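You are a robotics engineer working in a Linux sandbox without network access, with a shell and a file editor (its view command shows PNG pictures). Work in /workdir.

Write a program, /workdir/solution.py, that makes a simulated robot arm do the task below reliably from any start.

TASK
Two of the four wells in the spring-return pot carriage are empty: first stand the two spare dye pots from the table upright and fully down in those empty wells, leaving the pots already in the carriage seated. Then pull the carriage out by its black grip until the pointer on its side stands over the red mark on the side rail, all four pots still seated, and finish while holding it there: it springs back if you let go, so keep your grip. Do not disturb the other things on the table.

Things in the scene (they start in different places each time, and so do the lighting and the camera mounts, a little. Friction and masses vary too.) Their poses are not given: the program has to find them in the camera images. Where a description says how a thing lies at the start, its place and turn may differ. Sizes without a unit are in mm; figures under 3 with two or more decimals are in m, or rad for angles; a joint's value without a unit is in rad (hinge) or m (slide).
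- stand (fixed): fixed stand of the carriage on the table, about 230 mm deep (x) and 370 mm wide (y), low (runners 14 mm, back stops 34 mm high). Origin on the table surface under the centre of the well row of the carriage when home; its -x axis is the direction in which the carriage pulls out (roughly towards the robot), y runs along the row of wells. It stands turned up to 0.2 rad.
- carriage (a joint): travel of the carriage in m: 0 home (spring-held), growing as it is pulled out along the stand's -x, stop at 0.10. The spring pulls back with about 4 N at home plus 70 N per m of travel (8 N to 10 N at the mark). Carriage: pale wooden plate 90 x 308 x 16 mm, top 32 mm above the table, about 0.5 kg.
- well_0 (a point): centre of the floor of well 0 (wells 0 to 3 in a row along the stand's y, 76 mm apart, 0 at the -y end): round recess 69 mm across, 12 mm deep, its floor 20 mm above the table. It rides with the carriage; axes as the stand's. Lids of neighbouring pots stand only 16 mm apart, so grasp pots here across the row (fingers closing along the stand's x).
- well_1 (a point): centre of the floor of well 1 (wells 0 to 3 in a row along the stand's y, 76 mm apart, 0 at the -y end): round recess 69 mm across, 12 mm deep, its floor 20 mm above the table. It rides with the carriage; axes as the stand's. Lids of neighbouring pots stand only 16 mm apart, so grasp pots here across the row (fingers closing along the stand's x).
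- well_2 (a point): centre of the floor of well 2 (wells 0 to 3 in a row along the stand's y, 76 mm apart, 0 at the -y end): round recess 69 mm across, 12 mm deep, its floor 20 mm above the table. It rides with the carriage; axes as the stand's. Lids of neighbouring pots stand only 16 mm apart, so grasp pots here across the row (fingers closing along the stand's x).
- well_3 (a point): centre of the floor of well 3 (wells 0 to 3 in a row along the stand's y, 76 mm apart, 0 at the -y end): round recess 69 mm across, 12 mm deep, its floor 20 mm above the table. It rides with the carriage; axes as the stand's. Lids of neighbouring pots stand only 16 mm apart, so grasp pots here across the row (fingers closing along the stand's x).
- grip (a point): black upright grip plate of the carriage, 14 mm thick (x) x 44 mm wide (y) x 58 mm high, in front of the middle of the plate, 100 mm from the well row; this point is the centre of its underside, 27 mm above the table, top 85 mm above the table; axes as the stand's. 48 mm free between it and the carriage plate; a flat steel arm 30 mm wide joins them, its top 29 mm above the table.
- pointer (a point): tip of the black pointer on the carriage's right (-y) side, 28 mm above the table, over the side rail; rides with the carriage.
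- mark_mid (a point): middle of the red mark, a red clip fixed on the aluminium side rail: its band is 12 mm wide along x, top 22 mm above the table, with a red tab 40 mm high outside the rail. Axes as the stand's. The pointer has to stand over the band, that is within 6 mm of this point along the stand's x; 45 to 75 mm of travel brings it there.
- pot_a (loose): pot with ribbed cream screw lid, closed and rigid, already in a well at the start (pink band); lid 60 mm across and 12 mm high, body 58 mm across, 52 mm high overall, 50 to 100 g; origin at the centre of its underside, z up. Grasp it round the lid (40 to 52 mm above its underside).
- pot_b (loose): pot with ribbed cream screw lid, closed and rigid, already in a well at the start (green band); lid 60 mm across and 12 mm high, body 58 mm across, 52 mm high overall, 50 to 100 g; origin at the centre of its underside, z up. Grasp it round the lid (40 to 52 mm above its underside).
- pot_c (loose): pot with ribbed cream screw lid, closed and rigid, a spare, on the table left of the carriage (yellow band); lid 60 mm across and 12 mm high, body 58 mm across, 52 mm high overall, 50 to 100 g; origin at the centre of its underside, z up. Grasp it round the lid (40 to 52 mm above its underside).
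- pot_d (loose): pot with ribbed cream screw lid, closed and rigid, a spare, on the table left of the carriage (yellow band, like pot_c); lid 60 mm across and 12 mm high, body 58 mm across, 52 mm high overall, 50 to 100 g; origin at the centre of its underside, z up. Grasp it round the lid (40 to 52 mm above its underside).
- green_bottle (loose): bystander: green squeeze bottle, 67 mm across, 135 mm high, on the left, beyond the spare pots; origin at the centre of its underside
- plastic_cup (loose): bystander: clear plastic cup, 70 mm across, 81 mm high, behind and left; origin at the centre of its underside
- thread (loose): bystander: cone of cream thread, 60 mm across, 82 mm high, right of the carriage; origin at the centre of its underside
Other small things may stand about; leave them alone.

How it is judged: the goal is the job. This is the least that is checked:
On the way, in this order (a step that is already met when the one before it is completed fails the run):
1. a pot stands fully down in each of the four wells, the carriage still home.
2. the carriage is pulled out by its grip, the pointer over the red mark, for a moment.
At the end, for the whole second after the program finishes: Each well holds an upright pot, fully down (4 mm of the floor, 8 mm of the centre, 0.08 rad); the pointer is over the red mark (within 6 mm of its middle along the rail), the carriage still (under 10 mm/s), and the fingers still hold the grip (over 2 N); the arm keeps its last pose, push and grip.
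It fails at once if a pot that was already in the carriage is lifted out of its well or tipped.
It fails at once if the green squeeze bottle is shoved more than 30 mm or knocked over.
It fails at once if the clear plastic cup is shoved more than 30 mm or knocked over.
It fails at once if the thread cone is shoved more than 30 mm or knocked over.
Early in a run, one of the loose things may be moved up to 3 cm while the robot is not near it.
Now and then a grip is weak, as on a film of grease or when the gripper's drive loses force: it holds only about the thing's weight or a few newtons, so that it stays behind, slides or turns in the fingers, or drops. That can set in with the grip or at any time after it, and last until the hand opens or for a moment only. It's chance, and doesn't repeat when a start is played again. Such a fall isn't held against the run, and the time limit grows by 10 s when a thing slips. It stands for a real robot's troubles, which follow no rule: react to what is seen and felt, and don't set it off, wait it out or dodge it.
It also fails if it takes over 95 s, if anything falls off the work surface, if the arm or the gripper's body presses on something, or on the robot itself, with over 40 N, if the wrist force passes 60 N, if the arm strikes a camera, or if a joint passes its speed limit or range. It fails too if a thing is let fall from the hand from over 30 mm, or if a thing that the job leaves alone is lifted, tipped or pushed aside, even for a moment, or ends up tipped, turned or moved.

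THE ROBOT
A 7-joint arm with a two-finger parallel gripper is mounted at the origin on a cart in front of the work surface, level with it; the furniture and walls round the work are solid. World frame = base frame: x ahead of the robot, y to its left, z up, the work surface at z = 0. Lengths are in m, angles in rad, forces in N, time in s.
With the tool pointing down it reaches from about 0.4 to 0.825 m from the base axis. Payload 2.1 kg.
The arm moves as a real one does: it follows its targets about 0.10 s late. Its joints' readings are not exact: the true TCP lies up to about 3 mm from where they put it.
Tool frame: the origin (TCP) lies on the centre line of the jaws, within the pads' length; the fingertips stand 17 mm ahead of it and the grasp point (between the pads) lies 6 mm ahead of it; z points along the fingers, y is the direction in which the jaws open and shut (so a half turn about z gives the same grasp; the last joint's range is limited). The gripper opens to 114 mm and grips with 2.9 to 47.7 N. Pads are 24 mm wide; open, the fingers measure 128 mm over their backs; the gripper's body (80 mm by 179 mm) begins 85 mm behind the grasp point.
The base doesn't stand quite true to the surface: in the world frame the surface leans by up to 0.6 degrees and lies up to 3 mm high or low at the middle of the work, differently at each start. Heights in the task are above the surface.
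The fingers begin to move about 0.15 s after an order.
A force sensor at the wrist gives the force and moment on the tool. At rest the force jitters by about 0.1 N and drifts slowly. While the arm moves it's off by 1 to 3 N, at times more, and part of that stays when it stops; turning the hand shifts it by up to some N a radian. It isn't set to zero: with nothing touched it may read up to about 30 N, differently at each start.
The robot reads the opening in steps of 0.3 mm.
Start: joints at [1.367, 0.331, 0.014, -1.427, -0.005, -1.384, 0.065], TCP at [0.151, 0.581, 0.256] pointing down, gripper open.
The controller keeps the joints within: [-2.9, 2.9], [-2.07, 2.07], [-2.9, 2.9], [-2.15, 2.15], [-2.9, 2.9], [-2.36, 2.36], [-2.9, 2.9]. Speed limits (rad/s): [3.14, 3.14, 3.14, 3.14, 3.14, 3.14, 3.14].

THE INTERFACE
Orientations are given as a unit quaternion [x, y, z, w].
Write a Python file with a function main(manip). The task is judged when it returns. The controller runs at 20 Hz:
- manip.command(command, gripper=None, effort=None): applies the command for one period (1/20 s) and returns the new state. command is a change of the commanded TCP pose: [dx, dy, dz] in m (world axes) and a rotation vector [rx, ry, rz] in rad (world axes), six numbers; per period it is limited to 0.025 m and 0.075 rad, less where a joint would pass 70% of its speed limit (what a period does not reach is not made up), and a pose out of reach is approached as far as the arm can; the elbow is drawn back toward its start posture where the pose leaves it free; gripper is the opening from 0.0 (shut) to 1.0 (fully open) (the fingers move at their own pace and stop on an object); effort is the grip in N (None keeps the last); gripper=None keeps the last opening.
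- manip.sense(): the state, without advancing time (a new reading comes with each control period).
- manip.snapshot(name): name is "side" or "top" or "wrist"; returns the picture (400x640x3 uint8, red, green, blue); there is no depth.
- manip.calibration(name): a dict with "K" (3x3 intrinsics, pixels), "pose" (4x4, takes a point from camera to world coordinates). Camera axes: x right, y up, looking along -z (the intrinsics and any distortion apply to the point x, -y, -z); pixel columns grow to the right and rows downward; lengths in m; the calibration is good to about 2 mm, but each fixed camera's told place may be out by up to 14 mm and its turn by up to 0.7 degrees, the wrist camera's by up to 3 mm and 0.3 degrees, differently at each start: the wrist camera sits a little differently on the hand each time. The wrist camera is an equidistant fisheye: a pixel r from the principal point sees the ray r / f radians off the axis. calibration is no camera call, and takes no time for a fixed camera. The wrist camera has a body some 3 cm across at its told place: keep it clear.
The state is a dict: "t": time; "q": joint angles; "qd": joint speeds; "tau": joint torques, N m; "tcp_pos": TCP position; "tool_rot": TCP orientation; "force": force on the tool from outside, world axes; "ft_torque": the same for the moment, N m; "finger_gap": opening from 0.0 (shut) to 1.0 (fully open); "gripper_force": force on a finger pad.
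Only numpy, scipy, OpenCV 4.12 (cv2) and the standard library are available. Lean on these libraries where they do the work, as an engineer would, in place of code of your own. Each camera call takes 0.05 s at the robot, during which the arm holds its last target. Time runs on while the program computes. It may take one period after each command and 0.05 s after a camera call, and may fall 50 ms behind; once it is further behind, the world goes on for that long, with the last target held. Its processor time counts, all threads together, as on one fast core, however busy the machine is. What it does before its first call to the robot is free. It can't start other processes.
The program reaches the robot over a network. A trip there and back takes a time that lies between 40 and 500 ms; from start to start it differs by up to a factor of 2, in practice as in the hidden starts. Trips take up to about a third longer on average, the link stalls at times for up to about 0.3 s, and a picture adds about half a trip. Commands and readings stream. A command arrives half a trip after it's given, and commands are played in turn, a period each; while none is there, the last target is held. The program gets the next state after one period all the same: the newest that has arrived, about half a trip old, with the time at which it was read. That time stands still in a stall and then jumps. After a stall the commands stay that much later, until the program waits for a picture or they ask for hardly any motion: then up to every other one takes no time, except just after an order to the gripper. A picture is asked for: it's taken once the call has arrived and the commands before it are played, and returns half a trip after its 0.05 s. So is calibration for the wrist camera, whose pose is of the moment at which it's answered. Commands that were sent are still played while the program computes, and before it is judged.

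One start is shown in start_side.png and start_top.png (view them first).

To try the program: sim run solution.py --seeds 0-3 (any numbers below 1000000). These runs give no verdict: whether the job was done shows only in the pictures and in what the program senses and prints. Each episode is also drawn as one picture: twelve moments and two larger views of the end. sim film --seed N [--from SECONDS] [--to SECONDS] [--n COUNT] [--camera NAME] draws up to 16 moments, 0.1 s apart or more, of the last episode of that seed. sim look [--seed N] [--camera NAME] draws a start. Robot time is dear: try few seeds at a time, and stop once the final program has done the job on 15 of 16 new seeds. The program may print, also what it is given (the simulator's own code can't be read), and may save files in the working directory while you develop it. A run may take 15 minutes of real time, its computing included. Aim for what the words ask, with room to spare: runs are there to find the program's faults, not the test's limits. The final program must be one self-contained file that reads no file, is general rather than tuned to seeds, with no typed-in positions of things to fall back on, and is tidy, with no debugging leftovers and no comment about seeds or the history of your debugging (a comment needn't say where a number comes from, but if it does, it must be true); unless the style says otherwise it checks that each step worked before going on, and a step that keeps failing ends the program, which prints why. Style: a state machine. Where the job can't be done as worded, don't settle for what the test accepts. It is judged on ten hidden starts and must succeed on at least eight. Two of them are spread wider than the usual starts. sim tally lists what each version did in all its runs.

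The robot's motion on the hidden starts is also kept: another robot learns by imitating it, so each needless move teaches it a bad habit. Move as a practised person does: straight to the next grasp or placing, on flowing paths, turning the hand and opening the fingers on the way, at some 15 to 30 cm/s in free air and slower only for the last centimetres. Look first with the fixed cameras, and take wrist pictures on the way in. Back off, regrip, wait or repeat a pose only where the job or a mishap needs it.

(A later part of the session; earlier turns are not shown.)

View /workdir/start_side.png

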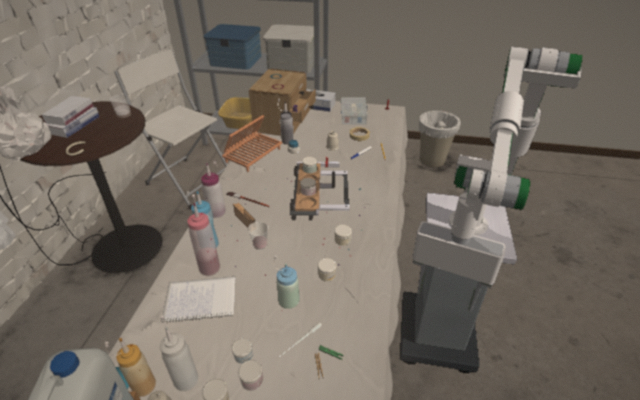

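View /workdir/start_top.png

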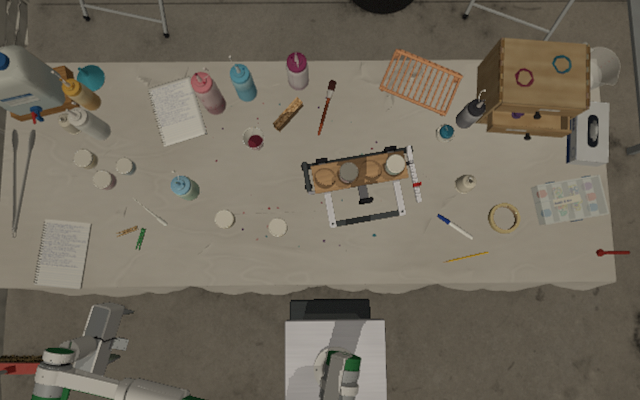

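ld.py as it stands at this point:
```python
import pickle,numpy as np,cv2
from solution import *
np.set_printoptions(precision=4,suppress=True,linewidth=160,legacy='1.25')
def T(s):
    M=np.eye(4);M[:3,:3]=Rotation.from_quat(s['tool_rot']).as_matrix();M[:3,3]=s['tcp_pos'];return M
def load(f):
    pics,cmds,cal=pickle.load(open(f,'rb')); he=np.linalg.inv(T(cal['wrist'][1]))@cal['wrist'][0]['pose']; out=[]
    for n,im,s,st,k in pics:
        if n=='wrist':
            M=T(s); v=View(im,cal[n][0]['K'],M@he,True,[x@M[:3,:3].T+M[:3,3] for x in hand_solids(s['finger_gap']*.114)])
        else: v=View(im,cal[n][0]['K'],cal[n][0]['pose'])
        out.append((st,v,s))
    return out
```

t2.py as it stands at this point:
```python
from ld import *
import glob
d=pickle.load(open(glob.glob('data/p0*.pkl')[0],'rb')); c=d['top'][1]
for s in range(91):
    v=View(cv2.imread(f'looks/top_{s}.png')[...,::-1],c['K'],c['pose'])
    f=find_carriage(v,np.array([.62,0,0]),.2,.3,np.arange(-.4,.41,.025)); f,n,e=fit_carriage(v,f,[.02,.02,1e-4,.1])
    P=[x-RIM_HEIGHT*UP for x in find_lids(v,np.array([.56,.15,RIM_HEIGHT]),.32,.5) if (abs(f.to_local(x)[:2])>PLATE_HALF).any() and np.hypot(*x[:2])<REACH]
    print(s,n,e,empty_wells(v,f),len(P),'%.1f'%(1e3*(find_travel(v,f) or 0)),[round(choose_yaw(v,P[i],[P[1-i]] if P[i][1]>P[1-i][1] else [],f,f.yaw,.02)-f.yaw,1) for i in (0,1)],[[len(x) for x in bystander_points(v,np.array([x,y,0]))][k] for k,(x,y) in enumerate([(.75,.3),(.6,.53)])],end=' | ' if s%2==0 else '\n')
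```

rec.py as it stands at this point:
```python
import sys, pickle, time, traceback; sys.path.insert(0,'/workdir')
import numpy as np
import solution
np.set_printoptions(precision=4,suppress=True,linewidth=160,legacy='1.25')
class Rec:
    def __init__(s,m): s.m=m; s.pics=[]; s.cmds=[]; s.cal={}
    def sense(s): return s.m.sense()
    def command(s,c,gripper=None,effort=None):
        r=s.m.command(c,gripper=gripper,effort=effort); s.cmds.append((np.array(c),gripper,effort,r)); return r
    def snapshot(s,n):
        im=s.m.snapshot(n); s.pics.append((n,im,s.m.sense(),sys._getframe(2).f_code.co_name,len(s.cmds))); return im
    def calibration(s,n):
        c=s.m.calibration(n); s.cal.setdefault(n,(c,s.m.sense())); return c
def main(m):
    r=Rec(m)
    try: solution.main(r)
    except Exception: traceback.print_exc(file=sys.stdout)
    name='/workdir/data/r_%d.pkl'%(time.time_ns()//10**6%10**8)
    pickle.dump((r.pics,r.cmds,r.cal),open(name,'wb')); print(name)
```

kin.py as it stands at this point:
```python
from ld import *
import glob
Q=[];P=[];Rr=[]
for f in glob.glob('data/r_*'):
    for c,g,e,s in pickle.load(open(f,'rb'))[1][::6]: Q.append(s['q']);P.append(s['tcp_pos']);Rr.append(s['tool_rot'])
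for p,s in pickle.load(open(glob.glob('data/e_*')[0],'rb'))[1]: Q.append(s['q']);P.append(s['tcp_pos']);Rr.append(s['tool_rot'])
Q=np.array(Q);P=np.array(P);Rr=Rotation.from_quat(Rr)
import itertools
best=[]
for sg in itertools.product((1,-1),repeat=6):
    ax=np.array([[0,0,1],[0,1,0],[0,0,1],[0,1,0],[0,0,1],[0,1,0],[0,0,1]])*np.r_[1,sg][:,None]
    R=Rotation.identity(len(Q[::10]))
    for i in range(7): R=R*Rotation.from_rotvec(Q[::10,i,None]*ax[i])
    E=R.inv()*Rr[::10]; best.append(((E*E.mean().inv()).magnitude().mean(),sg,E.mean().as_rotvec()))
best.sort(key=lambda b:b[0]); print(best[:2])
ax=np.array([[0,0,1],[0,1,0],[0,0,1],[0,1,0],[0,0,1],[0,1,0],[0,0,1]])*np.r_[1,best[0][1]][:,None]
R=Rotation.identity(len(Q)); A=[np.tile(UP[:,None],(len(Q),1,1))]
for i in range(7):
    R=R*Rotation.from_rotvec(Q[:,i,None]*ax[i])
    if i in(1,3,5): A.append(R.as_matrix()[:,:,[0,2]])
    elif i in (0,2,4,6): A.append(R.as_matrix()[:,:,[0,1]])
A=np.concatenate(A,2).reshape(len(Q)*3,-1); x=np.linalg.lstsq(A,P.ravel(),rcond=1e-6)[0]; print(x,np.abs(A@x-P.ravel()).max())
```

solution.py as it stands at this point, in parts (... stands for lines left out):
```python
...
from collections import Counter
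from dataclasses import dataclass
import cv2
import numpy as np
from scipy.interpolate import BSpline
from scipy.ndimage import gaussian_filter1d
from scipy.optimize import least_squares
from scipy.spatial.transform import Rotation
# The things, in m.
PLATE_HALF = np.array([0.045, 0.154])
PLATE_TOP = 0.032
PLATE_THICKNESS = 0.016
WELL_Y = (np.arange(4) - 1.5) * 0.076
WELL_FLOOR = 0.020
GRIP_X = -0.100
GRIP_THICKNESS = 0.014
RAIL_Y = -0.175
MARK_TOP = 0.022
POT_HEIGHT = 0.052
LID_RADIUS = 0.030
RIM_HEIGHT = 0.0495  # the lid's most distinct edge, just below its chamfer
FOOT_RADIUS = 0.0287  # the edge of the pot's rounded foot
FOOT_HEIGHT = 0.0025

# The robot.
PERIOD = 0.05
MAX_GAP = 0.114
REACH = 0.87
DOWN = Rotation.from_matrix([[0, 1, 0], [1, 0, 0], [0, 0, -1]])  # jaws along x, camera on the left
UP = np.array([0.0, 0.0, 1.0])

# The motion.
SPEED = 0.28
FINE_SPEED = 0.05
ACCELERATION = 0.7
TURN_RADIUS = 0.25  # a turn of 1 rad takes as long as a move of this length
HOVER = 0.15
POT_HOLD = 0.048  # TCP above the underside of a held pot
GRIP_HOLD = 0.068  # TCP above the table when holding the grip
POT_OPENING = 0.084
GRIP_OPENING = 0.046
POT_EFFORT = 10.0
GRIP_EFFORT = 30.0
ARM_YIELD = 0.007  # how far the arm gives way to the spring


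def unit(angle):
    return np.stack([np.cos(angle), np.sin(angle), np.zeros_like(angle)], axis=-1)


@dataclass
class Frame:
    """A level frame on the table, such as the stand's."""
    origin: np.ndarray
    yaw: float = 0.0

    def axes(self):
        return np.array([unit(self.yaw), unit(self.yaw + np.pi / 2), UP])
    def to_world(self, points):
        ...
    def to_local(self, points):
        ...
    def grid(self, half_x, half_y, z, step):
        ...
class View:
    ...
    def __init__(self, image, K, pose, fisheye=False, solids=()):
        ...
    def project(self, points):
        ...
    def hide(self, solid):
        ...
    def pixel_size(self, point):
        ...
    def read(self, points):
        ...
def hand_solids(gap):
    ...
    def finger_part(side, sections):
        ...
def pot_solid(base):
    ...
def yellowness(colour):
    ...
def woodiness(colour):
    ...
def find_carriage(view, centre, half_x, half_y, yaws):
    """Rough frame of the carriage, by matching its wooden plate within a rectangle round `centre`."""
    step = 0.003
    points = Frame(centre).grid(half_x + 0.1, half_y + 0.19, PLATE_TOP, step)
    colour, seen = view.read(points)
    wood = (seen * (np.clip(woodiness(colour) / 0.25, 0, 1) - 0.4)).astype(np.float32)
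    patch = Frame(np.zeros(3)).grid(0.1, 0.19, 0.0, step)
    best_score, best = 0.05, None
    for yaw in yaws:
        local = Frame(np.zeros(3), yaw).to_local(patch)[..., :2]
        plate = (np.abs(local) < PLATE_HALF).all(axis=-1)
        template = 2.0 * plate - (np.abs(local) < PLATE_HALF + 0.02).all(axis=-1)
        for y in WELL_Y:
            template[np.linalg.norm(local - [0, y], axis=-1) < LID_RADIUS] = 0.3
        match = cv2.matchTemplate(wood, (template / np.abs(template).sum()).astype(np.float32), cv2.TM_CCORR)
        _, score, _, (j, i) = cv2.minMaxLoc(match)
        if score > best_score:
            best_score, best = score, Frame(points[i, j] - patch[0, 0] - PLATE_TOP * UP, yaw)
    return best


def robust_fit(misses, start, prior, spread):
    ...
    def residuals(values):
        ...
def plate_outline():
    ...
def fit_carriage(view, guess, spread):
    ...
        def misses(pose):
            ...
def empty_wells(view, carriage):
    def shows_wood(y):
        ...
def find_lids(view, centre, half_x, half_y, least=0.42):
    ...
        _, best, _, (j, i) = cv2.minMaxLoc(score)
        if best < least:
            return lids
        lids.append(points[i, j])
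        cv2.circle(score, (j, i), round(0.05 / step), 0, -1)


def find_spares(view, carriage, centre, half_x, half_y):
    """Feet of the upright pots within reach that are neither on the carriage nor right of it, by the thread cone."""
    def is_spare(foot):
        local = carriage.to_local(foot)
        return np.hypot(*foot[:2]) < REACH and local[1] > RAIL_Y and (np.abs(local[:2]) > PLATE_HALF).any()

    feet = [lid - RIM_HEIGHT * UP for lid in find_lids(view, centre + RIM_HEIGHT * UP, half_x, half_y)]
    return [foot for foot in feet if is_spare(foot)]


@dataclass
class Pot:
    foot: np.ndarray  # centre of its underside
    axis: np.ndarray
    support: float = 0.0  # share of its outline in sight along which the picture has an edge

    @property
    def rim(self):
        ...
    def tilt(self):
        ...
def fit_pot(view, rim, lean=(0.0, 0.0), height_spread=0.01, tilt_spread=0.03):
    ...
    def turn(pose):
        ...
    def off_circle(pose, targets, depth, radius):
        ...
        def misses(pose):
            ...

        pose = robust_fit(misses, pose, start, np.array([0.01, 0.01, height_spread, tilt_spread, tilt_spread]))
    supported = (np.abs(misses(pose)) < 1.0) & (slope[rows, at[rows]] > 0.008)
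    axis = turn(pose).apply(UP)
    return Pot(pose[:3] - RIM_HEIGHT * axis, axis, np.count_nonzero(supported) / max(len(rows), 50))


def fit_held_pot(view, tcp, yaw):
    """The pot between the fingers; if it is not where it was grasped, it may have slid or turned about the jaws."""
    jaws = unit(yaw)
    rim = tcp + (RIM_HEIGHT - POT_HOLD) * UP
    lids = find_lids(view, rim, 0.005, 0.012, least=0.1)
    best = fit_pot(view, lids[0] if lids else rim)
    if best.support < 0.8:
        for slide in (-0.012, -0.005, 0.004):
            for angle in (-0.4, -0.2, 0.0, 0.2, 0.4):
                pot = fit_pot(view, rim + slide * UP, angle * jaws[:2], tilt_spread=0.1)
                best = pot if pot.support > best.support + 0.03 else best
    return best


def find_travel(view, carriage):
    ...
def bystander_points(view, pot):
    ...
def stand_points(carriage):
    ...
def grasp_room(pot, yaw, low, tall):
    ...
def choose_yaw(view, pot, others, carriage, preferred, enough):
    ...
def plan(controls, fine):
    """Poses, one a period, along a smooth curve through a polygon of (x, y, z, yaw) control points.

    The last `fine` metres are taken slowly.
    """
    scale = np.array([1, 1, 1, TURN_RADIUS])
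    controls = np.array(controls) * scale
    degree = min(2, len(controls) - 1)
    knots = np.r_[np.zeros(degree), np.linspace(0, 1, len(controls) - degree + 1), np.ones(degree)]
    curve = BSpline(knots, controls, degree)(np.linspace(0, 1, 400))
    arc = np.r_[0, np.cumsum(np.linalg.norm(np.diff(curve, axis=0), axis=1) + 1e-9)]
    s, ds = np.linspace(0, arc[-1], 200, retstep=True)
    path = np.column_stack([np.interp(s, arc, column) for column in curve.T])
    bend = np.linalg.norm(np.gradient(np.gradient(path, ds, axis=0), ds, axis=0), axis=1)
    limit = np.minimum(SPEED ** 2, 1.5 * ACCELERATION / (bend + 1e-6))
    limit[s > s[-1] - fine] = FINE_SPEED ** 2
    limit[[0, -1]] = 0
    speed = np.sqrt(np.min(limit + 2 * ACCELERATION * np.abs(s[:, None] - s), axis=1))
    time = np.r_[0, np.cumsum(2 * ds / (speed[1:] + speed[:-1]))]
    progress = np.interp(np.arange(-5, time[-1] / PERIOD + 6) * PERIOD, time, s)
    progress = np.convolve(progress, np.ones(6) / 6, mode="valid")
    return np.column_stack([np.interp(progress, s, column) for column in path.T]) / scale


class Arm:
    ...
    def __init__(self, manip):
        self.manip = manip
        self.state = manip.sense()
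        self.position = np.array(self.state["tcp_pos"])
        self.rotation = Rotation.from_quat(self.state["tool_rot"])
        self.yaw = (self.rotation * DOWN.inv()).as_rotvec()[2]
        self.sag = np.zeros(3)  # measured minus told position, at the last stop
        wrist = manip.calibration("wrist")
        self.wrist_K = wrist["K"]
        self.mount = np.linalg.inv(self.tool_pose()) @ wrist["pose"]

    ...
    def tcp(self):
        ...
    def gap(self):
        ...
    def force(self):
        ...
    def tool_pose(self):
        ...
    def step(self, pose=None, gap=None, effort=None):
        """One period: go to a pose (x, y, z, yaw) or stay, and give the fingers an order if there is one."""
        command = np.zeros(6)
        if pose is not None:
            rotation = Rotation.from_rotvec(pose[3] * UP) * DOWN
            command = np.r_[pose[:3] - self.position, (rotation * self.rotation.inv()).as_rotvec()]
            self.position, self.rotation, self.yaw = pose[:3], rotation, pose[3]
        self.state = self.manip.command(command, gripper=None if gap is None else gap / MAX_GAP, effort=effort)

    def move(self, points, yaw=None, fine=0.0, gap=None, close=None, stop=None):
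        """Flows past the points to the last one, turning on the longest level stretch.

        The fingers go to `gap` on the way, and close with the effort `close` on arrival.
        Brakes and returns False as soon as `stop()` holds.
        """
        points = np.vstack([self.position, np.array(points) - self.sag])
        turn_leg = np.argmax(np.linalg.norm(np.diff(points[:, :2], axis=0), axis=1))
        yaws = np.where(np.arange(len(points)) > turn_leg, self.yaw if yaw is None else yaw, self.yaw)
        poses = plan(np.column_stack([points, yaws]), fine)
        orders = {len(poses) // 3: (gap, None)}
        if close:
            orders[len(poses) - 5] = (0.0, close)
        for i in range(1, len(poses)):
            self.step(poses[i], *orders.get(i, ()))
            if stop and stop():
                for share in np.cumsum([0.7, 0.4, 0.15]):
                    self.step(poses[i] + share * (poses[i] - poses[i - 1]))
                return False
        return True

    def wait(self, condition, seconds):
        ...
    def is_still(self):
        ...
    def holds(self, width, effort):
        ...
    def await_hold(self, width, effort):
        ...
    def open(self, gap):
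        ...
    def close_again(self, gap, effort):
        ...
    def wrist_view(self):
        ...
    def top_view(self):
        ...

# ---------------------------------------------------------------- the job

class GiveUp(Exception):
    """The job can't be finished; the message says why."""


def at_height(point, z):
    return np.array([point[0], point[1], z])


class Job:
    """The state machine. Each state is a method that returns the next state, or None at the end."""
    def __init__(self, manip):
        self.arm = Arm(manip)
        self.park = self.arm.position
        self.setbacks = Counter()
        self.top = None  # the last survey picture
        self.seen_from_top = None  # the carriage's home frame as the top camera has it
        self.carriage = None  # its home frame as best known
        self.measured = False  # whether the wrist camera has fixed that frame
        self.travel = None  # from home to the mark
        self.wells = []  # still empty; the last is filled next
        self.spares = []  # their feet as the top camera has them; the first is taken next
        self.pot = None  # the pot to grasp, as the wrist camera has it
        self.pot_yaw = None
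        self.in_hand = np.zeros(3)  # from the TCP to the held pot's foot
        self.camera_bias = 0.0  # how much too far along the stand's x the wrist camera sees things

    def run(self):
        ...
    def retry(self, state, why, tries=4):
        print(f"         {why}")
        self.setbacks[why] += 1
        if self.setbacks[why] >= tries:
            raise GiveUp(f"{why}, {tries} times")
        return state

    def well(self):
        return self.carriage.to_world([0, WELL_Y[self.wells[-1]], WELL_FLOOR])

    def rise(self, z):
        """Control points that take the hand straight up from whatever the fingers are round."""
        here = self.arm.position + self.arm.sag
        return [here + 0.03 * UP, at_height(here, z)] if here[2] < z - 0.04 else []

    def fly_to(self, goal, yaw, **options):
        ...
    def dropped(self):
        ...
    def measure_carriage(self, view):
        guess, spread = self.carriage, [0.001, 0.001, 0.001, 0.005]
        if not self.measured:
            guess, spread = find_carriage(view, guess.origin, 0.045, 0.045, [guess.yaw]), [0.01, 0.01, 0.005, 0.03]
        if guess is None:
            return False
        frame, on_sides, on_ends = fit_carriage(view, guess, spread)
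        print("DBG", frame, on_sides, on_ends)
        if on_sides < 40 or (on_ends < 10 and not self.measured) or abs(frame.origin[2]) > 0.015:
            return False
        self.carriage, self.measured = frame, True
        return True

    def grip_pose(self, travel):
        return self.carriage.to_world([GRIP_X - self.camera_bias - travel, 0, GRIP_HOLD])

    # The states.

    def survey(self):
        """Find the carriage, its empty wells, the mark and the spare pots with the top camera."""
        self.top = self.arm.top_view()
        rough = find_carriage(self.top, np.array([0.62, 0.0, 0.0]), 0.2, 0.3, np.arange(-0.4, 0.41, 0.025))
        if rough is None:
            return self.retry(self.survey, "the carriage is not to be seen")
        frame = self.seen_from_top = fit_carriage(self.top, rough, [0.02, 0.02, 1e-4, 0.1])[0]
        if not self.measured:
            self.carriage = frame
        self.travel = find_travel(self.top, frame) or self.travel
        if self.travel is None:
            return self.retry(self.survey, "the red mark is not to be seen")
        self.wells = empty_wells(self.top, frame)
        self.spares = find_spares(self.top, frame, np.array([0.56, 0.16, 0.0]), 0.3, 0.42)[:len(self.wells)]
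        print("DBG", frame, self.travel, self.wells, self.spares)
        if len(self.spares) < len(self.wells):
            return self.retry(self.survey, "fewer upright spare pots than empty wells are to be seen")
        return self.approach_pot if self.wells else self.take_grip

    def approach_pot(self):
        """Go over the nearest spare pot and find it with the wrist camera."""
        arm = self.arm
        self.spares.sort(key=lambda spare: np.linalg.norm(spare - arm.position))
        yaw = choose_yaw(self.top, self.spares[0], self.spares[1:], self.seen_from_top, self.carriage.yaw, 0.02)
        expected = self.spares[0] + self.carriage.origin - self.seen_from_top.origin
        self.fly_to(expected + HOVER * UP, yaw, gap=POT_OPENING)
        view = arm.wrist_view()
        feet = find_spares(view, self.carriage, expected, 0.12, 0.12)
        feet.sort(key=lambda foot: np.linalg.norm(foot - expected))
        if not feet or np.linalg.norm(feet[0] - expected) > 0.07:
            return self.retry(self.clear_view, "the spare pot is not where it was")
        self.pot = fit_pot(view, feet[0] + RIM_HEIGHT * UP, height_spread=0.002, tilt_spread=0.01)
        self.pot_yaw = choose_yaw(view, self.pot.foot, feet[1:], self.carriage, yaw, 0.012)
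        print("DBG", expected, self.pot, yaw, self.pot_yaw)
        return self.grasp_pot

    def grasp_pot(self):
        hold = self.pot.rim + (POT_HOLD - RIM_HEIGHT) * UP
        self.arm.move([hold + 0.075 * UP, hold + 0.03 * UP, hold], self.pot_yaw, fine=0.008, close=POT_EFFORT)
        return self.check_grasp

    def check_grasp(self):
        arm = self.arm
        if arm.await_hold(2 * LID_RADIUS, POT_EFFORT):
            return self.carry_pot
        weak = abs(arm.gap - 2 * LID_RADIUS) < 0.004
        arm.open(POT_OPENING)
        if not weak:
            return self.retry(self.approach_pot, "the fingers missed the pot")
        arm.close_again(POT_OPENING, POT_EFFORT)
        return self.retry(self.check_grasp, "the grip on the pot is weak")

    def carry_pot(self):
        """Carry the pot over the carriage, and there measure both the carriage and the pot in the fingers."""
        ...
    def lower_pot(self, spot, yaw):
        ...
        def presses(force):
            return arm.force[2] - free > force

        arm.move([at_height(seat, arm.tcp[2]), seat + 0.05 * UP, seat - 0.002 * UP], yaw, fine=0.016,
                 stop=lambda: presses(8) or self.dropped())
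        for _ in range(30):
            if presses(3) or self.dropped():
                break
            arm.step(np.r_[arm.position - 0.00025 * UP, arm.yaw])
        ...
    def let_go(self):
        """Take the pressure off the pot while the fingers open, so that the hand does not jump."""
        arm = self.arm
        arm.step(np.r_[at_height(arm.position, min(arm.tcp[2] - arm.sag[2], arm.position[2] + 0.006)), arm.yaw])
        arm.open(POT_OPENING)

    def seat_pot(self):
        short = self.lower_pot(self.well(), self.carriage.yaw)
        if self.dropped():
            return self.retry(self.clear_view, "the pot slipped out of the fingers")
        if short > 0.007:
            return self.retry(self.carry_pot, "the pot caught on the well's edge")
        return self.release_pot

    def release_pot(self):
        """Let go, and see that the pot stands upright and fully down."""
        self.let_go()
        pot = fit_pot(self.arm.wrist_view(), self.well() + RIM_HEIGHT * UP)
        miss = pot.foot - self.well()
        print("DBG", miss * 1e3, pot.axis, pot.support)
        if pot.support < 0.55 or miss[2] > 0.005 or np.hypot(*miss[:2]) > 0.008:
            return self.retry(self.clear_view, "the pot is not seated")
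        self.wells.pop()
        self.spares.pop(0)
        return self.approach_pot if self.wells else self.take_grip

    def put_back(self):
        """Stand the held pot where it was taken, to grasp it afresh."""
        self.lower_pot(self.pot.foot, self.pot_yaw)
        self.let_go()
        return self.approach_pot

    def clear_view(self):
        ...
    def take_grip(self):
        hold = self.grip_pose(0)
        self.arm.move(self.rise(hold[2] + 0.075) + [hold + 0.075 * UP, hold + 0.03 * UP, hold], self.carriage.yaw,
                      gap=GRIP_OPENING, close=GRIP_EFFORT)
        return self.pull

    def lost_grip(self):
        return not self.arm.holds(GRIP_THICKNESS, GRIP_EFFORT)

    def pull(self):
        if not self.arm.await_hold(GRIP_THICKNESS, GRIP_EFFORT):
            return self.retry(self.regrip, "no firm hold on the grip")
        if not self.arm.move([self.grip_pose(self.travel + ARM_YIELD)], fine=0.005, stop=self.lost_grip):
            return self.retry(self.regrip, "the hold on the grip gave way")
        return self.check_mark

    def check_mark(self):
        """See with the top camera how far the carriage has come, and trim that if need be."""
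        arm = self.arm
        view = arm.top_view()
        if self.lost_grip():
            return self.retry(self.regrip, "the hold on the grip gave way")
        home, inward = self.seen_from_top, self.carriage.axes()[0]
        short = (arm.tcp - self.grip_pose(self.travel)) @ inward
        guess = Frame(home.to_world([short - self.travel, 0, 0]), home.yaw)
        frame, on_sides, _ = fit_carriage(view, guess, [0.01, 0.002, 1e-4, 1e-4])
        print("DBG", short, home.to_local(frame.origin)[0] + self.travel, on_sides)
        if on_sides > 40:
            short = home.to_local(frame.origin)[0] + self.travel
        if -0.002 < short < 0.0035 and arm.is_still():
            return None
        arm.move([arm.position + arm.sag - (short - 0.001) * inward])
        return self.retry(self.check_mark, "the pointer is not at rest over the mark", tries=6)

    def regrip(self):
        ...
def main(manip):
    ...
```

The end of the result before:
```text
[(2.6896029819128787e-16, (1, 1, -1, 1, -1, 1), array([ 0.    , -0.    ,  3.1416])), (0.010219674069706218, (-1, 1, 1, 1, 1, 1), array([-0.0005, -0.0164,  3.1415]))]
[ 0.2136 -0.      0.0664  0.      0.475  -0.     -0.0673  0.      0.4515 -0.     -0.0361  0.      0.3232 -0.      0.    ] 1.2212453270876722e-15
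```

```bash
cd /workdir; cat > kin2.py <<'E'
from ld import *
ax=np.array([[0,0,1],[0,1,0],[0,0,1],[0,-1,0],[0,0,1],[0,-1,0],[0,0,1]])
def fk(q):
    R=Rotation.identity(); p=np.array([0,0,.2136]); off={1:[.0664,0,.475],3:[-.0673,0,.4515],5:[-.0361,0,.3232]}
    for i in range(7):
        R=R*Rotation.from_rotvec(q[i]*ax[i])
        if i in (1,3,5): p=p+R.apply(off[i])*[1,1,1]
    return p,R*Rotation.from_rotvec([0,0,np.pi])
print(fk([0.74,0.21,-0.79,-2.14,0.2,-0.84,-1.78])[0], fk([1.367, 0.331, 0.014, -1.427, -0.005, -1.384, 0.065])[0])
E
python3 kin2.py; python3 - <<'E'
import re
s=open('/workdir/kin.py').read()
s=s.replace("    if i in(1,3,5): A.append(R.as_matrix()[:,:,[0,2]])\n    elif i in (0,2,4,6): A.append(R.as_matrix()[:,:,[0,1]])","    A.append(R.as_matrix())").replace("print(x,","print(x[0],x[1:].reshape(7,3),")
open('/workdir/kin.py','w').write(s)
E
python3 kin.py
```

```text
[0.5465 0.0527 0.0983] [0.1372 0.6959 0.3001]
[(2.6896029819128787e-16, (1, 1, -1, 1, -1, 1), array([ 0.    , -0.    ,  3.1416])), (0.010219674069706218, (-1, 1, 1, 1, 1, 1), array([-0.0005, -0.0164,  3.1415]))]
0.10681999999999796 [[ 0.      0.0332  0.1068]
 [-0.      0.0332  0.2375]
 [ 0.     -0.0337  0.2375]
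 [-0.     -0.0337  0.2258]
 [ 0.     -0.018   0.2258]
 [ 0.     -0.018   0.1616]
 [-0.      0.      0.1616]] 9.992007221626409e-16
```

```bash
cd /workdir; cat > kin2.py <<'E'
from ld import *
ax=np.array([[0,0,1],[0,1,0],[0,0,1],[0,-1,0],[0,0,1],[0,-1,0],[0,0,1]])
def fk(q):
    R=Rotation.identity(); p=np.array([0,0,.2136]); off={1:[0,.0664,.475],3:[0,-.0673,.4515],5:[0,-.0361,.3232]}
    for i in range(7):
        R=R*Rotation.from_rotvec(q[i]*ax[i])
        if i in (1,3,5): p=p+R.apply(off[i])
    return p,R*Rotation.from_rotvec([0,0,np.pi])
print(fk([0.74,0.21,-0.79,-2.14,0.2,-0.84,-1.78])[0], fk([1.367, 0.331, 0.014, -1.427, -0.005, -1.384, 0.065])[0])
def ik(p,R):
    def r(q):
        a,b=fk(q); return np.r_[a-p,(b*R.inv()).as_rotvec(),1e-3*(q[2]+.07)]
    return least_squares(r,[0,.2,-.07,-2,0,-.9,-1.5]).x
for x in(.40,.35,.32):
  for y in(-.1,0,.1):
    print(x,y,[ '%.2f'%ik(np.array([x,y,z]),Rotation.from_rotvec([roll,pitch,0])*DOWN)[3] for z,roll,pitch in((.068,0,0),(.08,0,0),(.068,.4,0),(.068,-.4,0),(.068,.7,0),(.068,-.7,0),(.068,0,.15),(.068,0,.3))])
E
python3 kin2.py
```

```text
[ 0.3649 -0.0438  0.0711] [0.1515 0.5806 0.2553]
0.4 -0.1 ['-2.12', '-2.11', '-2.00', '-2.21', '-1.91', '-2.23', '-2.02', '-1.92']
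0.4 0 ['-2.15', '-2.14', '-2.09', '-2.17', '-2.04', '-2.14', '-2.04', '-1.94']
0.4 0.1 ['-2.12', '-2.11', '-2.13', '-2.07', '-2.12', '-2.00', '-2.01', '-1.91']
0.35 -0.1 ['-2.23', '-2.22', '-2.11', '-2.33', '-2.01', '-2.35', '-2.13', '-2.04']
0.35 0 ['-2.26', '-2.25', '-2.20', '-2.27', '-2.14', '-2.24', '-2.16', '-2.06']
0.35 0.1 ['-2.23', '-2.22', '-2.24', '-2.17', '-2.23', '-2.09', '-2.13', '-2.03']
0.32 -0.1 ['-2.29', '-2.28', '-2.16', '-2.39', '-2.07', '-2.41', '-2.20', '-2.11']
0.32 0 ['-2.33', '-2.31', '-2.26', '-2.33', '-2.21', '-2.30', '-2.22', '-2.13']
0.32 0.1 ['-2.29', '-2.28', '-2.31', '-2.22', '-2.30', '-2.14', '-2.19', '-2.09']
```

```bash
cd /workdir; python3 - <<'E'
s=open('solution.py').read()
def sub(a,b):
    global s
    assert s.count(a)==1,a
    s=s.replace(a,b)
sub('''        for y in WELL_Y:
            template[np.linalg.norm(local - [0, y], axis=-1) < LID_RADIUS] = 0.3
''','')
sub("REACH = 0.87\n","REACH = 0.87\nINNER_REACH = 0.42  # nearer the base than this, the wrist runs out of elbow travel\nHAND_LENGTH = 0.32  # from the wrist joint to the TCP\n")
sub("GRIP_THICKNESS = 0.014\n","GRIP_THICKNESS = 0.014\nGRIP_TOP = 0.085\n")
sub("GRIP_HOLD = 0.068","GRIP_HOLD = 0.070")
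i=s.index('def find_spares'); j=s.index('@dataclass\nclass Pot')
s=s[:i]+'''def find_loose_pots(view, carriage, filled, centre, half_x, half_y):
    """Rough feet of the lid-up pots within reach, but for those in the `filled` wells.

    The thread cone right of the carriage and the bottle can look like lids, and are left out.
    """
    def is_loose(foot):
        local = carriage.to_local(foot)
        if np.hypot(*foot[:2]) > REACH or local[1] < RAIL_Y - 0.02:
            return False
        if any(np.hypot(local[0], local[1] - WELL_Y[well]) < 0.03 for well in filled):
            return False
        bottle = bystander_points(view, foot)[1]
        return not (np.linalg.norm((bottle - foot)[:, :2], axis=1) < LID_RADIUS).any()

    feet = [lid - RIM_HEIGHT * UP for lid in find_lids(view, centre + RIM_HEIGHT * UP, half_x, half_y)]
    return [foot for foot in feet if is_loose(foot)]


'''+s[j:]
sub('''def fit_held_pot(''','''def fit_standing_pot(view, foot):
    """The pot whose lid is seen over `foot`: level there, or else perched higher up on something and leaning."""
    rim = foot + RIM_HEIGHT * UP
    best = fit_pot(view, rim, height_spread=0.003, tilt_spread=0.01)
    if best.support < 0.8:
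        for rise in (0.01, 0.025, 0.04, 0.07):
            raised = rim + (view.eye - rim) * rise / (view.eye - rim)[2]
            for lean in ((0, 0), (0.2, 0), (-0.2, 0), (0, 0.2), (0, -0.2)):
                pot = fit_pot(view, raised, lean, tilt_spread=0.1)
                best = pot if pot.support > best.support + 0.03 else best
    return best


def fit_held_pot(''')
sub("polygon of (x, y, z, yaw) control points","polygon of (x, y, z, yaw, pitch) control points")
sub("np.array([1, 1, 1, TURN_RADIUS])","np.array([1, 1, 1, TURN_RADIUS, TURN_RADIUS])")
sub("        self.yaw = (self.rotation * DOWN.inv()).as_rotvec()[2]\n","        self.yaw, self.pitch = (self.rotation * DOWN.inv()).as_euler(\"ZYX\")[:2]\n")
sub("a pose (x, y, z, yaw) or stay, and give the fingers an order if there is one","a pose (x, y, z, yaw, pitch) or stay, and give the fingers any order")
sub("Rotation.from_rotvec(pose[3] * UP) * DOWN",'Rotation.from_euler("ZY", pose[3:]) * DOWN')
sub("self.position, self.rotation, self.yaw = pose[:3], rotation, pose[3]","self.position, self.rotation, (self.yaw, self.pitch) = pose[:3], rotation, pose[3:]")
sub("    def move(self, points, yaw=None, fine=0.0,","    def nudge(self, shift):\n        self.step(np.r_[self.position + shift, self.yaw, self.pitch])\n\n    def move(self, points, yaw=None, pitch=0.0, fine=0.0,")
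sub('''        yaws = np.where(np.arange(len(points)) > turn_leg, self.yaw if yaw is None else yaw, self.yaw)
        poses = plan(np.column_stack([points, yaws]), fine)
''','''        turns = np.tile([self.yaw, self.pitch], (len(points), 1))
        if yaw is not None:
            turns[turn_leg + 1:] = yaw, pitch
        poses = plan(np.hstack([points, turns]), fine)
''')
sub("turning on the longest level stretch.","turning to `yaw` and `pitch` on the longest level stretch.")
sub("arm.step(np.r_[arm.position - 0.00025 * UP, arm.yaw])","arm.nudge(-0.00025 * UP)")
sub("arm.step(np.r_[at_height(arm.position, min(arm.tcp[2] - arm.sag[2], arm.position[2] + 0.006)), arm.yaw])","arm.nudge(np.clip((arm.tcp - arm.sag - arm.position)[2], 0.0, 0.006) * UP)")
i=s.index('    def survey(self)'); j=s.index('    def grasp_pot')
s=s[:i]+'''    def survey(self):
        """Find the carriage, its empty wells, the mark and the spare pots with the top camera."""
        self.top = self.arm.top_view()
        rough = find_carriage(self.top, np.array([0.62, 0.0, 0.0]), 0.2, 0.3, np.arange(-0.4, 0.41, 0.025))
        if rough is None:
            return self.retry(self.survey, "the carriage is not to be seen")
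        frame = fit_carriage(self.top, rough, [0.02, 0.02, 1e-4, 0.1])[0]
        if self.carriage is None:
            self.travel, self.wells = find_travel(self.top, frame), empty_wells(self.top, frame)
            if self.travel is None or len(self.wells) != 2:
                return self.retry(self.survey, "the red mark and two empty wells are not to be seen")
            self.carriage = self.seen_from_top = frame
        self.spares = find_loose_pots(self.top, self.seen_from_top, self.filled(), np.array([0.56, 0.16, 0.0]),
                                      0.3, 0.42)[:len(self.wells)]
        print("DBG", frame, self.travel, self.wells, self.spares)
        if len(self.spares) < len(self.wells):
            return self.retry(self.survey, "fewer upright spare pots than empty wells are to be seen")
        return self.approach_pot

    def approach_pot(self):
        """Go over the nearest spare pot and find it with the wrist camera."""
        arm = self.arm
        self.spares.sort(key=lambda spare: (not over_plate(self.seen_from_top, spare),
                                            np.linalg.norm(spare - arm.position)))
        spare, others = self.spares[0], self.spares[1:]
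        expected = spare + self.carriage.origin - self.seen_from_top.origin
        if over_plate(self.seen_from_top, spare):
            expected, yaw = expected + PLATE_TOP * UP, self.carriage.yaw
        else:
            yaw = choose_yaw(self.top, spare, others, self.seen_from_top, self.carriage.yaw, 0.02)
        self.fly_to(expected + HOVER * UP, yaw, gap=POT_OPENING)
        view = arm.wrist_view()
        if over_plate(self.seen_from_top, spare):
            self.measure_carriage(view)
        feet = find_loose_pots(view, self.carriage, self.filled(), expected, 0.12, 0.12)
        feet.sort(key=lambda foot: np.linalg.norm(foot - expected))
        if not feet or np.linalg.norm(feet[0] - expected) > 0.07:
            return self.retry(self.clear_view, "the spare pot is not where it was")
        self.pot = fit_standing_pot(view, feet[0])
        print("DBG", expected, self.pot, yaw)
        for well in self.wells:
            if self.is_seated(self.pot, well):
                return self.well_filled(well)
        if not over_plate(self.carriage, self.pot.foot):
            yaw = choose_yaw(view, self.pot.foot, feet[1:], self.carriage, yaw, 0.012)
        self.pot_yaw = yaw
        return self.grasp_pot

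'''+s[j:]
sub('''    def well(self):
        return self.carriage.to_world([0, WELL_Y[self.wells[-1]], WELL_FLOOR])
''','''    def filled(self):
        return [well for well in range(len(WELL_Y)) if well not in self.wells]

    def floor(self, well):
        return self.carriage.to_world([0, WELL_Y[well], WELL_FLOOR])

    def is_seated(self, pot, well):
        miss = pot.foot - self.floor(well)
        print("DBG seated?", miss * 1e3, pot.axis, pot.support)
        return pot.support > 0.6 and miss[2] < 0.006 and np.hypot(*miss[:2]) < 0.008 and pot.tilt < 0.12

    def well_filled(self, well):
        self.wells.remove(well)
        self.spares.pop(0)
        return self.approach_pot if self.wells else self.take_grip
''')
sub("self.lower_pot(self.well(),","self.lower_pot(self.floor(self.wells[-1]),")
i=s.index('        pot = fit_pot(self.arm.wrist_view()'); j=s.index('    def put_back')
s=s[:i]+'''        well = self.wells[-1]
        if self.is_seated(fit_pot(self.arm.wrist_view(), self.floor(well) + RIM_HEIGHT * UP), well):
            return self.well_filled(well)
        self.spares[0] = self.seen_from_top.to_world([0, WELL_Y[well], 0])
        return self.retry(self.approach_pot, "the pot is not seated")

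'''+s[j:]
sub('''def at_height(''','''def over_plate(carriage, point):
    return (np.abs(carriage.to_local(point)[:2]) < PLATE_HALF + 0.01).all()


def at_height(''')
sub('''        hold = self.grip_pose(0)
        self.arm.move(self.rise(hold[2] + 0.075) + [hold + 0.075 * UP, hold + 0.03 * UP, hold], self.carriage.yaw,
                      gap=GRIP_OPENING, close=GRIP_EFFORT)
        return self.pull

    def lost_grip(self):
        return not self.arm.holds(GRIP_THICKNESS, GRIP_EFFORT)
''','''        """Arc over to the grip and close on it, with the wrist leaning outward if the pull ends near the base."""
        hold = self.grip_pose(0)
        lack = INNER_REACH - np.hypot(*self.grip_pose(self.travel + ARM_YIELD)[:2])
        pitch = np.clip(lack / HAND_LENGTH, 0.0, 0.3)
        self.grip_width = GRIP_THICKNESS * np.cos(pitch) + 2 * (GRIP_TOP - GRIP_HOLD) * np.sin(pitch)
        self.arm.move(self.rise(hold[2] + 0.075) + [hold + 0.075 * UP, hold + 0.03 * UP, hold], self.carriage.yaw,
                      pitch, gap=GRIP_OPENING, close=GRIP_EFFORT)
        return self.pull

    def lost_grip(self):
        return not self.arm.holds(self.grip_width, GRIP_EFFORT)
''')
sub("await_hold(GRIP_THICKNESS,","await_hold(self.grip_width,")
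sub("        self.camera_bias = 0.0","        self.grip_width = None  # the fingers' gap on the grip\n        self.camera_bias = 0.0")
sub('print("DBG", short, home.to_local(frame.origin)[0] + self.travel, on_sides)','print("DBG", short, home.to_local(frame.origin)[0] + self.travel, on_sides, arm.pitch, arm.gap, self.grip_width, arm.state["q"][3])')
sub("ARM_YIELD = 0.007","ARM_YIELD = 0.008")
open('solution.py','w').write(s)
t=open('t2.py').read()
i=t.index('    P=['); j=t.index('    print(s')
t=t[:i]+"    w=empty_wells(v,f); P=find_loose_pots(v,f,[k for k in range(4) if k not in w],np.array([.56,.16,0]),.3,.42)\n    if len(P)!=2 or n<180 or len(w)!=2: print(s,n,e,w,P)\n"
open('t2.py','w').write(t)
E
python3 t2.py; python3 t7.py data/r_211*.pkl | grep -A1 rough | cut -c1-170
```

```text
52 200 56 [2, 3] [array([0.486, 0.294, 0.   ]), array([0.658, 0.23 , 0.   ]), array([0.436, 0.018, 0.   ])]
58 200 56 [1, 3] [array([0.402, 0.374, 0.   ]), array([0.706, 0.22 , 0.   ]), array([0.448, 0.18 , 0.   ])]
 rough [ 0.611  -0.0266 -0.    ]
 held [  0.3096   0.0259 -43.6228] [0.0015 0.0085] 0.88 Frame(origin=array([ 0.612 , -0.0292,  0.0045]), yaw=0.1439872989557423) 55 28  0.030s
--
 rough [ 0.6289  0.0825 -0.    ]
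 held [ -1.6927  -0.2764 -43.4998] [-0.0045 -0.0088] 0.88 Frame(origin=array([ 0.6289,  0.0775, -0.0018]), yaw=0.061474611309805784) 60 28  0.216s
--
 rough [ 0.5632 -0.0785 -0.    ]
 held [ -1.8897  -2.1804 -44.5641] [ 0.018  -0.0014] 0.85 Frame(origin=array([ 0.5633, -0.0785,  0.001 ]), yaw=0.19183952304088914) 82 28  0.026s
--
 rough [ 0.5368 -0.0154 -0.    ]
 held [ -0.6027   0.0725 -47.1886] [0.0037 0.0004] 0.89 Frame(origin=array([ 0.5382, -0.017 ,  0.0042]), yaw=0.09694137001314684) 83 28  0.030s
--
 rough [ 0.5399  0.1354 -0.    ]
 held [ -0.9079   0.3732 -42.8849] [ 0.0005 -0.012 ] 0.86 Frame(origin=array([ 0.5401,  0.1315, -0.0001]), yaw=-0.10351332134481155) 49 28  0.222s
--
 rough [ 0.5298 -0.0325  0.    ]
 held [  0.8048   0.3482 -48.7644] [-0.0021 -0.0153] 0.90 Frame(origin=array([ 0.5313, -0.0358, -0.0001]), yaw=0.04330879118883113) 106 28  0.028s
```

```bash
cd /workdir; sed -i 's/if on_sides < 40 or (on_ends/if on_sides < 30 or (on_ends/' solution.py; sim run rec.py --seeds 58,3,100,101,102,103 | grep -v "Frame(" | cut -c1-190
```

```text
seed 58: ran (21.02 s, 0.8 s of it while the program computed)
  peaks (forces smoothed over 0.04 s; joint_speed as a share of its limit): {'wrist_N': 11.46, 'joint_speed': 0.23}
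  printed:
      0.0 s  survey
      0.3 s  approach_pot
    DBG [0.38  0.326 0.   ] Pot(foot=array([ 0.3773,  0.3386, -0.0024]), axis=array([-0.0007,  0.    ,  1.    ]), support=0.975) -0.10687198178572326
    DBG seated? [-161.5598  255.9238  -22.3691] [-0.0007  0.      1.    ] 0.975
    DBG seated? [-177.7734  104.791   -22.3691] [-0.0007  0.      1.    ] 0.975
      2.6 s  grasp_pot
      3.8 s  check_grasp
      4.2 s  carry_pot
    DBG [ -1.5213   0.3265 -42.4433] [ 0.0118 -0.0069  0.9999] 0.8482142857142857 None
      6.3 s  seat_pot
    DBG [ 0.5314 -0.2065  0.8188] 5.993591815585157 1
      7.9 s  release_pot
    DBG seated? [ 0.5325 -0.2893  1.3188] [ 0.0076 -0.012   0.9999] 0.9102564102564102
      8.5 s  approach_pot
    DBG [ 0.6831  0.1891 -0.0004] Pot(foot=array([ 0.6839,  0.1891, -0.0029]), axis=array([ 0.0058, -0.0008,  1.    ]), support=0.9710144927536232) -0.10229172576023257
    DBG seated? [147.8898  95.4038 -22.5406] [ 0.0058 -0.0008  1.    ] 0.9710144927536232
     10.3 s  grasp_pot
     11.6 s  check_grasp
     11.9 s  carry_pot
    DBG [ -1.6733   0.0254 -46.269 ] [0.0207 0.0028 0.9998] 0.7652173913043478 None
     13.9 s  seat_pot
    DBG [ 0.0308 -0.8492 -0.5486] 5.355566114480837 4
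     15.6 s  release_pot
    DBG seated? [-0.4711 -1.0258  0.3165] [0.0163 0.0028 0.9999] 0.8662420382165605
     16.2 s  take_grip
     17.9 s  pull
     19.2 s  check_mark
    DBG 0.0008967836716610139 8.08959414848251e-05 180 0.059251752484635635 0.014357935529328871 0.015751944458504676 -2.103261496339003
    Done: four pots seated, and the carriage held with its pointer over the mark.
    /workdir/data/r_21312852.pkl
seed 3: ran (24.19 s, 0.24 s of it while the program computed)
  peaks (forces smoothed over 0.04 s; joint_speed as a share of its limit): {'wrist_N': 16.76, 'joint_speed': 0.24}
  printed:
      0.0 s  survey
      0.3 s  approach_pot
    DBG [0.524 0.24  0.   ] Pot(foot=array([0.5251, 0.2605, 0.0016]), axis=array([-0.0041,  0.0075,  1.    ]), support=0.8666666666666667) 0.03483136811777731
    DBG seated? [ -8.7028 424.9479 -18.4392] [-0.0041  0.0075  1.    ] 0.8666666666666667
    DBG seated? [ -3.4095 273.0401 -18.4392] [-0.0041  0.0075  1.    ] 0.8666666666666667
      3.2 s  grasp_pot
      4.5 s  check_grasp
      4.8 s  carry_pot
    DBG [  0.3047   3.0951 -47.9914] [-0.0215 -0.0002  0.9998] 0.8378378378378378 None
      7.1 s  seat_pot
    DBG [-0.1068  0.9615  2.3887] 5.800878494365653 0
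      8.4 s  release_pot
    DBG seated? [-0.791  -1.6752  2.1046] [-0.0114  0.0357  0.9993] 0.8040540540540541
      9.0 s  approach_pot
    DBG [ 0.6073  0.3546 -0.0002] Pot(foot=array([ 0.6066,  0.3554, -0.0002]), axis=array([-0.0045,  0.008 ,  1.    ]), support=0.9477611940298507) 0.04346180300141841
    DBG seated? [ 70.5538 505.173  -20.036 ] [-0.0045  0.008   1.    ] 0.9477611940298507
     11.8 s  grasp_pot
     13.0 s  check_grasp
     13.3 s  carry_pot
    DBG [  0.6404   1.2673 -53.1044] [-0.0038 -0.0192  0.9998] 0.8739495798319328 0.07637130503397462
     16.6 s  seat_pot
    DBG [-0.0398  0.0366 -0.8641] 3.5845229860546635 3
     17.9 s  release_pot
    DBG seated? [ 0.2119 -0.286   0.2792] [-0.0107 -0.0065  0.9999] 0.8471337579617835
     18.6 s  take_grip
     20.5 s  pull
     21.9 s  check_mark
    DBG -0.0009205732377449088 -0.003080690990416926 150 0.22411179969702086 0.018378157477540954 0.0203171002540371 -2.1062188875994665
             the pointer is not at rest over the mark
     22.6 s  check_mark
    DBG 0.0011714812928797548 -0.0018688954772340532 150 0.22411179969702086 0.018378157477540954 0.0203171002540371 -2.101733263783516
    Done: four pots seated, and the carriage held with its pointer over the mark.
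    /workdir/data/r_21315070.pkl
seed 100: ran (22.53 s, 0.28 s of it while the program computed)
  peaks (forces smoothed over 0.04 s; joint_speed as a share of its limit): {'wrist_N': 11.68, 'joint_speed': 0.23}
  printed:
      0.0 s  survey
      0.3 s  approach_pot
    DBG [0.418 0.222 0.   ] Pot(foot=array([ 0.4051,  0.251 , -0.0066]), axis=array([-0.0059, -0.0027,  1.    ]), support=0.9583333333333334) -0.1826434968774073
    DBG seated? [-144.6092  365.577   -26.635 ] [-0.0059 -0.0027  1.    ] 0.9583333333333334
    DBG seated? [-158.413   290.8411  -26.635 ] [-0.0059 -0.0027  1.    ] 0.9583333333333334
      3.0 s  grasp_pot
      4.3 s  check_grasp
      4.6 s  carry_pot
    DBG [  0.557   -1.6137 -40.0836] [-0.0146  0.0065  0.9999] 0.8738738738738738 None
      7.0 s  seat_pot
    DBG [ 0.1072 -0.356  -1.1172] 4.479363361809531 3
      8.6 s  release_pot
    DBG seated? [-0.3883  0.9567  0.8448] [-0.0113 -0.0063  0.9999] 0.92
      9.2 s  approach_pot
    DBG [0.5799 0.2695 0.0011] Pot(foot=array([ 0.5771,  0.2685, -0.0002]), axis=array([-0.0008,  0.0065,  1.    ]), support=0.9318181818181818) -0.17409386376897362
    DBG seated? [ 18.5632 361.7751 -21.3012] [-0.0008  0.0065  1.    ] 0.9318181818181818
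     11.5 s  grasp_pot
     12.7 s  check_grasp
     13.0 s  carry_pot
    DBG [ -0.0819  -1.4737 -48.8102] [0.0022 0.0146 0.9999] 0.9196428571428571 None
     15.7 s  seat_pot
    DBG [ 0.9733  0.4866 -1.9847] 4.205788099484044 5
     17.1 s  release_pot
    DBG seated? [-1.3136  1.7103  0.2995] [0.0116 0.003  0.9999] 0.8766233766233766
     17.7 s  take_grip
     19.7 s  pull
     20.9 s  check_mark
    DBG 0.0013341206118361057 0.0015306512472425746 181 0.0 0.014070776818742295 0.014 -2.080121880477341
    Done: four pots seated, and the carriage held with its pointer over the mark.
    /workdir/data/r_21319877.pkl
seed 101: ran (24.9 s, 0.26 s of it while the program computed)
  peaks (forces smoothed over 0.04 s; joint_speed as a share of its limit): {'wrist_N': 18.14, 'joint_speed': 0.25}
  printed:
      0.0 s  survey
      0.4 s  approach_pot
    DBG [0.326 0.4   0.   ] Pot(foot=array([ 0.3239,  0.4058, -0.0047]), axis=array([0.0018, 0.0021, 1.    ]), support=0.975) 0.0381200119603374
    DBG seated? [-229.1003  555.5805  -24.6671] [0.0018 0.0021 1.    ] 0.975
    DBG seated? [-226.2039  479.6357  -24.6671] [0.0018 0.0021 1.    ] 0.975
      2.5 s  grasp_pot
      3.7 s  check_grasp
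      4.1 s  carry_pot
    DBG [  0.5857   0.4385 -45.8271] [-0.0083 -0.0009  1.    ] 0.956140350877193 None
      7.3 s  seat_pot
    DBG [ 0.5284 -0.003   0.2729] 10.343379061005251 6
      9.1 s  release_pot
    DBG seated? [ 0.0289 -0.2491  1.4806] [-0.0109 -0.0007  0.9999] 0.9205298013245033
     10.0 s  approach_pot
    DBG [0.4918 0.4117 0.0003] Pot(foot=array([ 0.4686,  0.396 , -0.0033]), axis=array([0.0015, 0.01  , 0.9999]), support=0.9699248120300752) 0.05171741537009645
    DBG seated? [-85.6932 542.0461 -23.5829] [0.0015 0.01   0.9999] 0.9699248120300752
     13.2 s  grasp_pot
     14.4 s  check_grasp
     14.7 s  carry_pot
    DBG [  0.5536   1.364  -46.7618] [-0.007   0.0019  1.    ] 0.9464285714285714 None
     18.1 s  seat_pot
    DBG [ 0.3057 -0.2749  0.4477] 6.960312631900205 2
     19.4 s  release_pot
    DBG seated? [-0.2162 -0.3721  1.1857] [-0.0135  0.0009  0.9999] 0.9333333333333333
     20.0 s  take_grip
     22.0 s  pull
     23.3 s  check_mark
    DBG 3.289543576967097e-05 -0.0013277525085689731 152 0.1238281520497625 0.016080887792848338 0.017598161498142997 -2.0946724185434524
    Done: four pots seated, and the carriage held with its pointer over the mark.
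    /workdir/data/r_21316537.pkl
seed 102: ran (23.75 s, 0.19 s of it while the program computed)
  peaks (forces smoothed over 0.04 s; joint_speed as a share of its limit): {'wrist_N': 12.3, 'joint_speed': 0.19}
  printed:
      0.0 s  survey
      0.4 s  approach_pot
    DBG [0.602 0.382 0.   ] Pot(foot=array([ 0.5966,  0.3825, -0.0086]), axis=array([-0.0061, -0.0022,  1.    ]), support=0.9924812030075187) -0.0780105133808569
    DBG seated? [ 16.2487 430.8039 -28.6384] [-0.0061 -0.0022  1.    ] 0.9924812030075187
    DBG seated? [  4.4031 279.2662 -28.6384] [-0.0061 -0.0022  1.    ] 0.9924812030075187
      3.5 s  grasp_pot
      4.6 s  check_grasp
      5.1 s  carry_pot
    DBG [ -0.1413   0.9818 -40.379 ] [ 0.0006 -0.014   0.9999] 0.9292035398230089 None
      7.8 s  seat_pot
    DBG [ 0.1043 -0.1274 -0.3432] 3.9960828947202534 4
      9.2 s  release_pot
    DBG seated? [-0.9014 -0.6807  0.82  ] [ 0.0054 -0.0068  1.    ] 0.8961038961038961
     10.0 s  approach_pot
    DBG [ 0.5439  0.2868 -0.0025] Pot(foot=array([ 0.5218,  0.2803, -0.0044]), axis=array([0.0022, 0.0029, 1.    ]), support=0.9851851851851852) -0.07144038582403583
    DBG seated? [-44.6397 337.8506 -21.8865] [0.0022 0.0029 1.    ] 0.9851851851851852
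     12.3 s  grasp_pot
     13.4 s  check_grasp
     13.9 s  carry_pot
    DBG [  0.2481   1.3797 -45.2805] [-0.0088 -0.0104  0.9999] 0.8347826086956521 None
     16.6 s  seat_pot
    DBG [ 0.0067 -0.2472 -0.738 ] 4.413313010098225 5
     18.1 s  release_pot
    DBG seated? [-1.56   -0.5795 -0.4667] [-0.0045 -0.0043  1.    ] 0.9150326797385621
     18.8 s  take_grip
     20.6 s  pull
     21.9 s  check_mark
    DBG 0.001995474214906267 0.0023113417449826534 169 0.0274315094521917 0.014070776818742295 0.014817574994401402 -2.0962153845142564
    Done: four pots seated, and the carriage held with its pointer over the mark.
    /workdir/data/r_21331889.pkl
seed 103: ran (23.79 s, 0.23 s of it while the program computed)
  peaks (forces smoothed over 0.04 s; joint_speed as a share of its limit): {'wrist_N': 14.47, 'joint_speed': 0.26}
  printed:
      0.0 s  survey
      0.4 s  approach_pot
    DBG [0.374 0.282 0.   ] Pot(foot=array([ 0.3758,  0.2553, -0.0035]), axis=array([-0.0084,  0.0055,  0.9999]), support=0.9870967741935484) 0.14597596942692886
    DBG seated? [-188.8951  310.604   -23.4571] [-0.0084  0.0055  0.9999] 0.9870967741935484
    DBG seated? [-166.7855  160.2206  -23.4571] [-0.0084  0.0055  0.9999] 0.9870967741935484
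      3.2 s  grasp_pot
      4.4 s  check_grasp
      4.8 s  carry_pot
    DBG [  1.9649   0.6156 -45.4316] [-0.0052 -0.0064  1.    ] 0.8888888888888888 None
      7.3 s  seat_pot
    DBG [ 0.05   -1.1724 -0.0062] 9.240472172344436 3
      8.8 s  release_pot
    DBG seated? [-0.012  -1.0742  0.8645] [ 0.0004 -0.0044  1.    ] 0.9473684210526315
      9.5 s  approach_pot
    DBG [ 0.4855  0.3052 -0.0009] Pot(foot=array([ 0.485 ,  0.3051, -0.003 ]), axis=array([-0.0079,  0.0063,  0.9999]), support=0.9849624060150376) 0.15435208760490896
    DBG seated? [-82.1217 387.0779 -22.0711] [-0.0079  0.0063  0.9999] 0.9849624060150376
     11.8 s  grasp_pot
     13.0 s  check_grasp
     13.4 s  carry_pot
    DBG [  2.0137   1.2735 -46.6769] [-0.0039 -0.0082  1.    ] 0.9661016949152542 0.07047224485955317
     16.3 s  seat_pot
    DBG [ 0.1565 -0.2472 -0.7457] 4.959828408154651 4
     17.7 s  release_pot
    DBG seated? [ 0.925  -0.1676  1.5018] [-0.0079 -0.0051  1.    ] 0.8835616438356164
     18.6 s  take_grip
     20.6 s  pull
     22.0 s  check_mark
    DBG 0.002823925544549901 0.0019825619748371076 152 0.1537906666590854 0.016655205214021494 0.018430319615768957 -2.098738814384013
    Done: four pots seated, and the carriage held with its pointer over the mark.
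    /workdir/data/r_21334388.pkl
seed 3 drawn, picture: /workdir/pics/film_19_3.png
seed 58 drawn, picture: /workdir/pics/film_19_58.png
seed 100 drawn, picture: /workdir/pics/film_19_100.png
seed 101 drawn, picture: /workdir/pics/film_19_101.png
seed 102 drawn, picture: /workdir/pics/film_19_102.png
seed 103 drawn, picture: /workdir/pics/film_19_103.png
6 run
```

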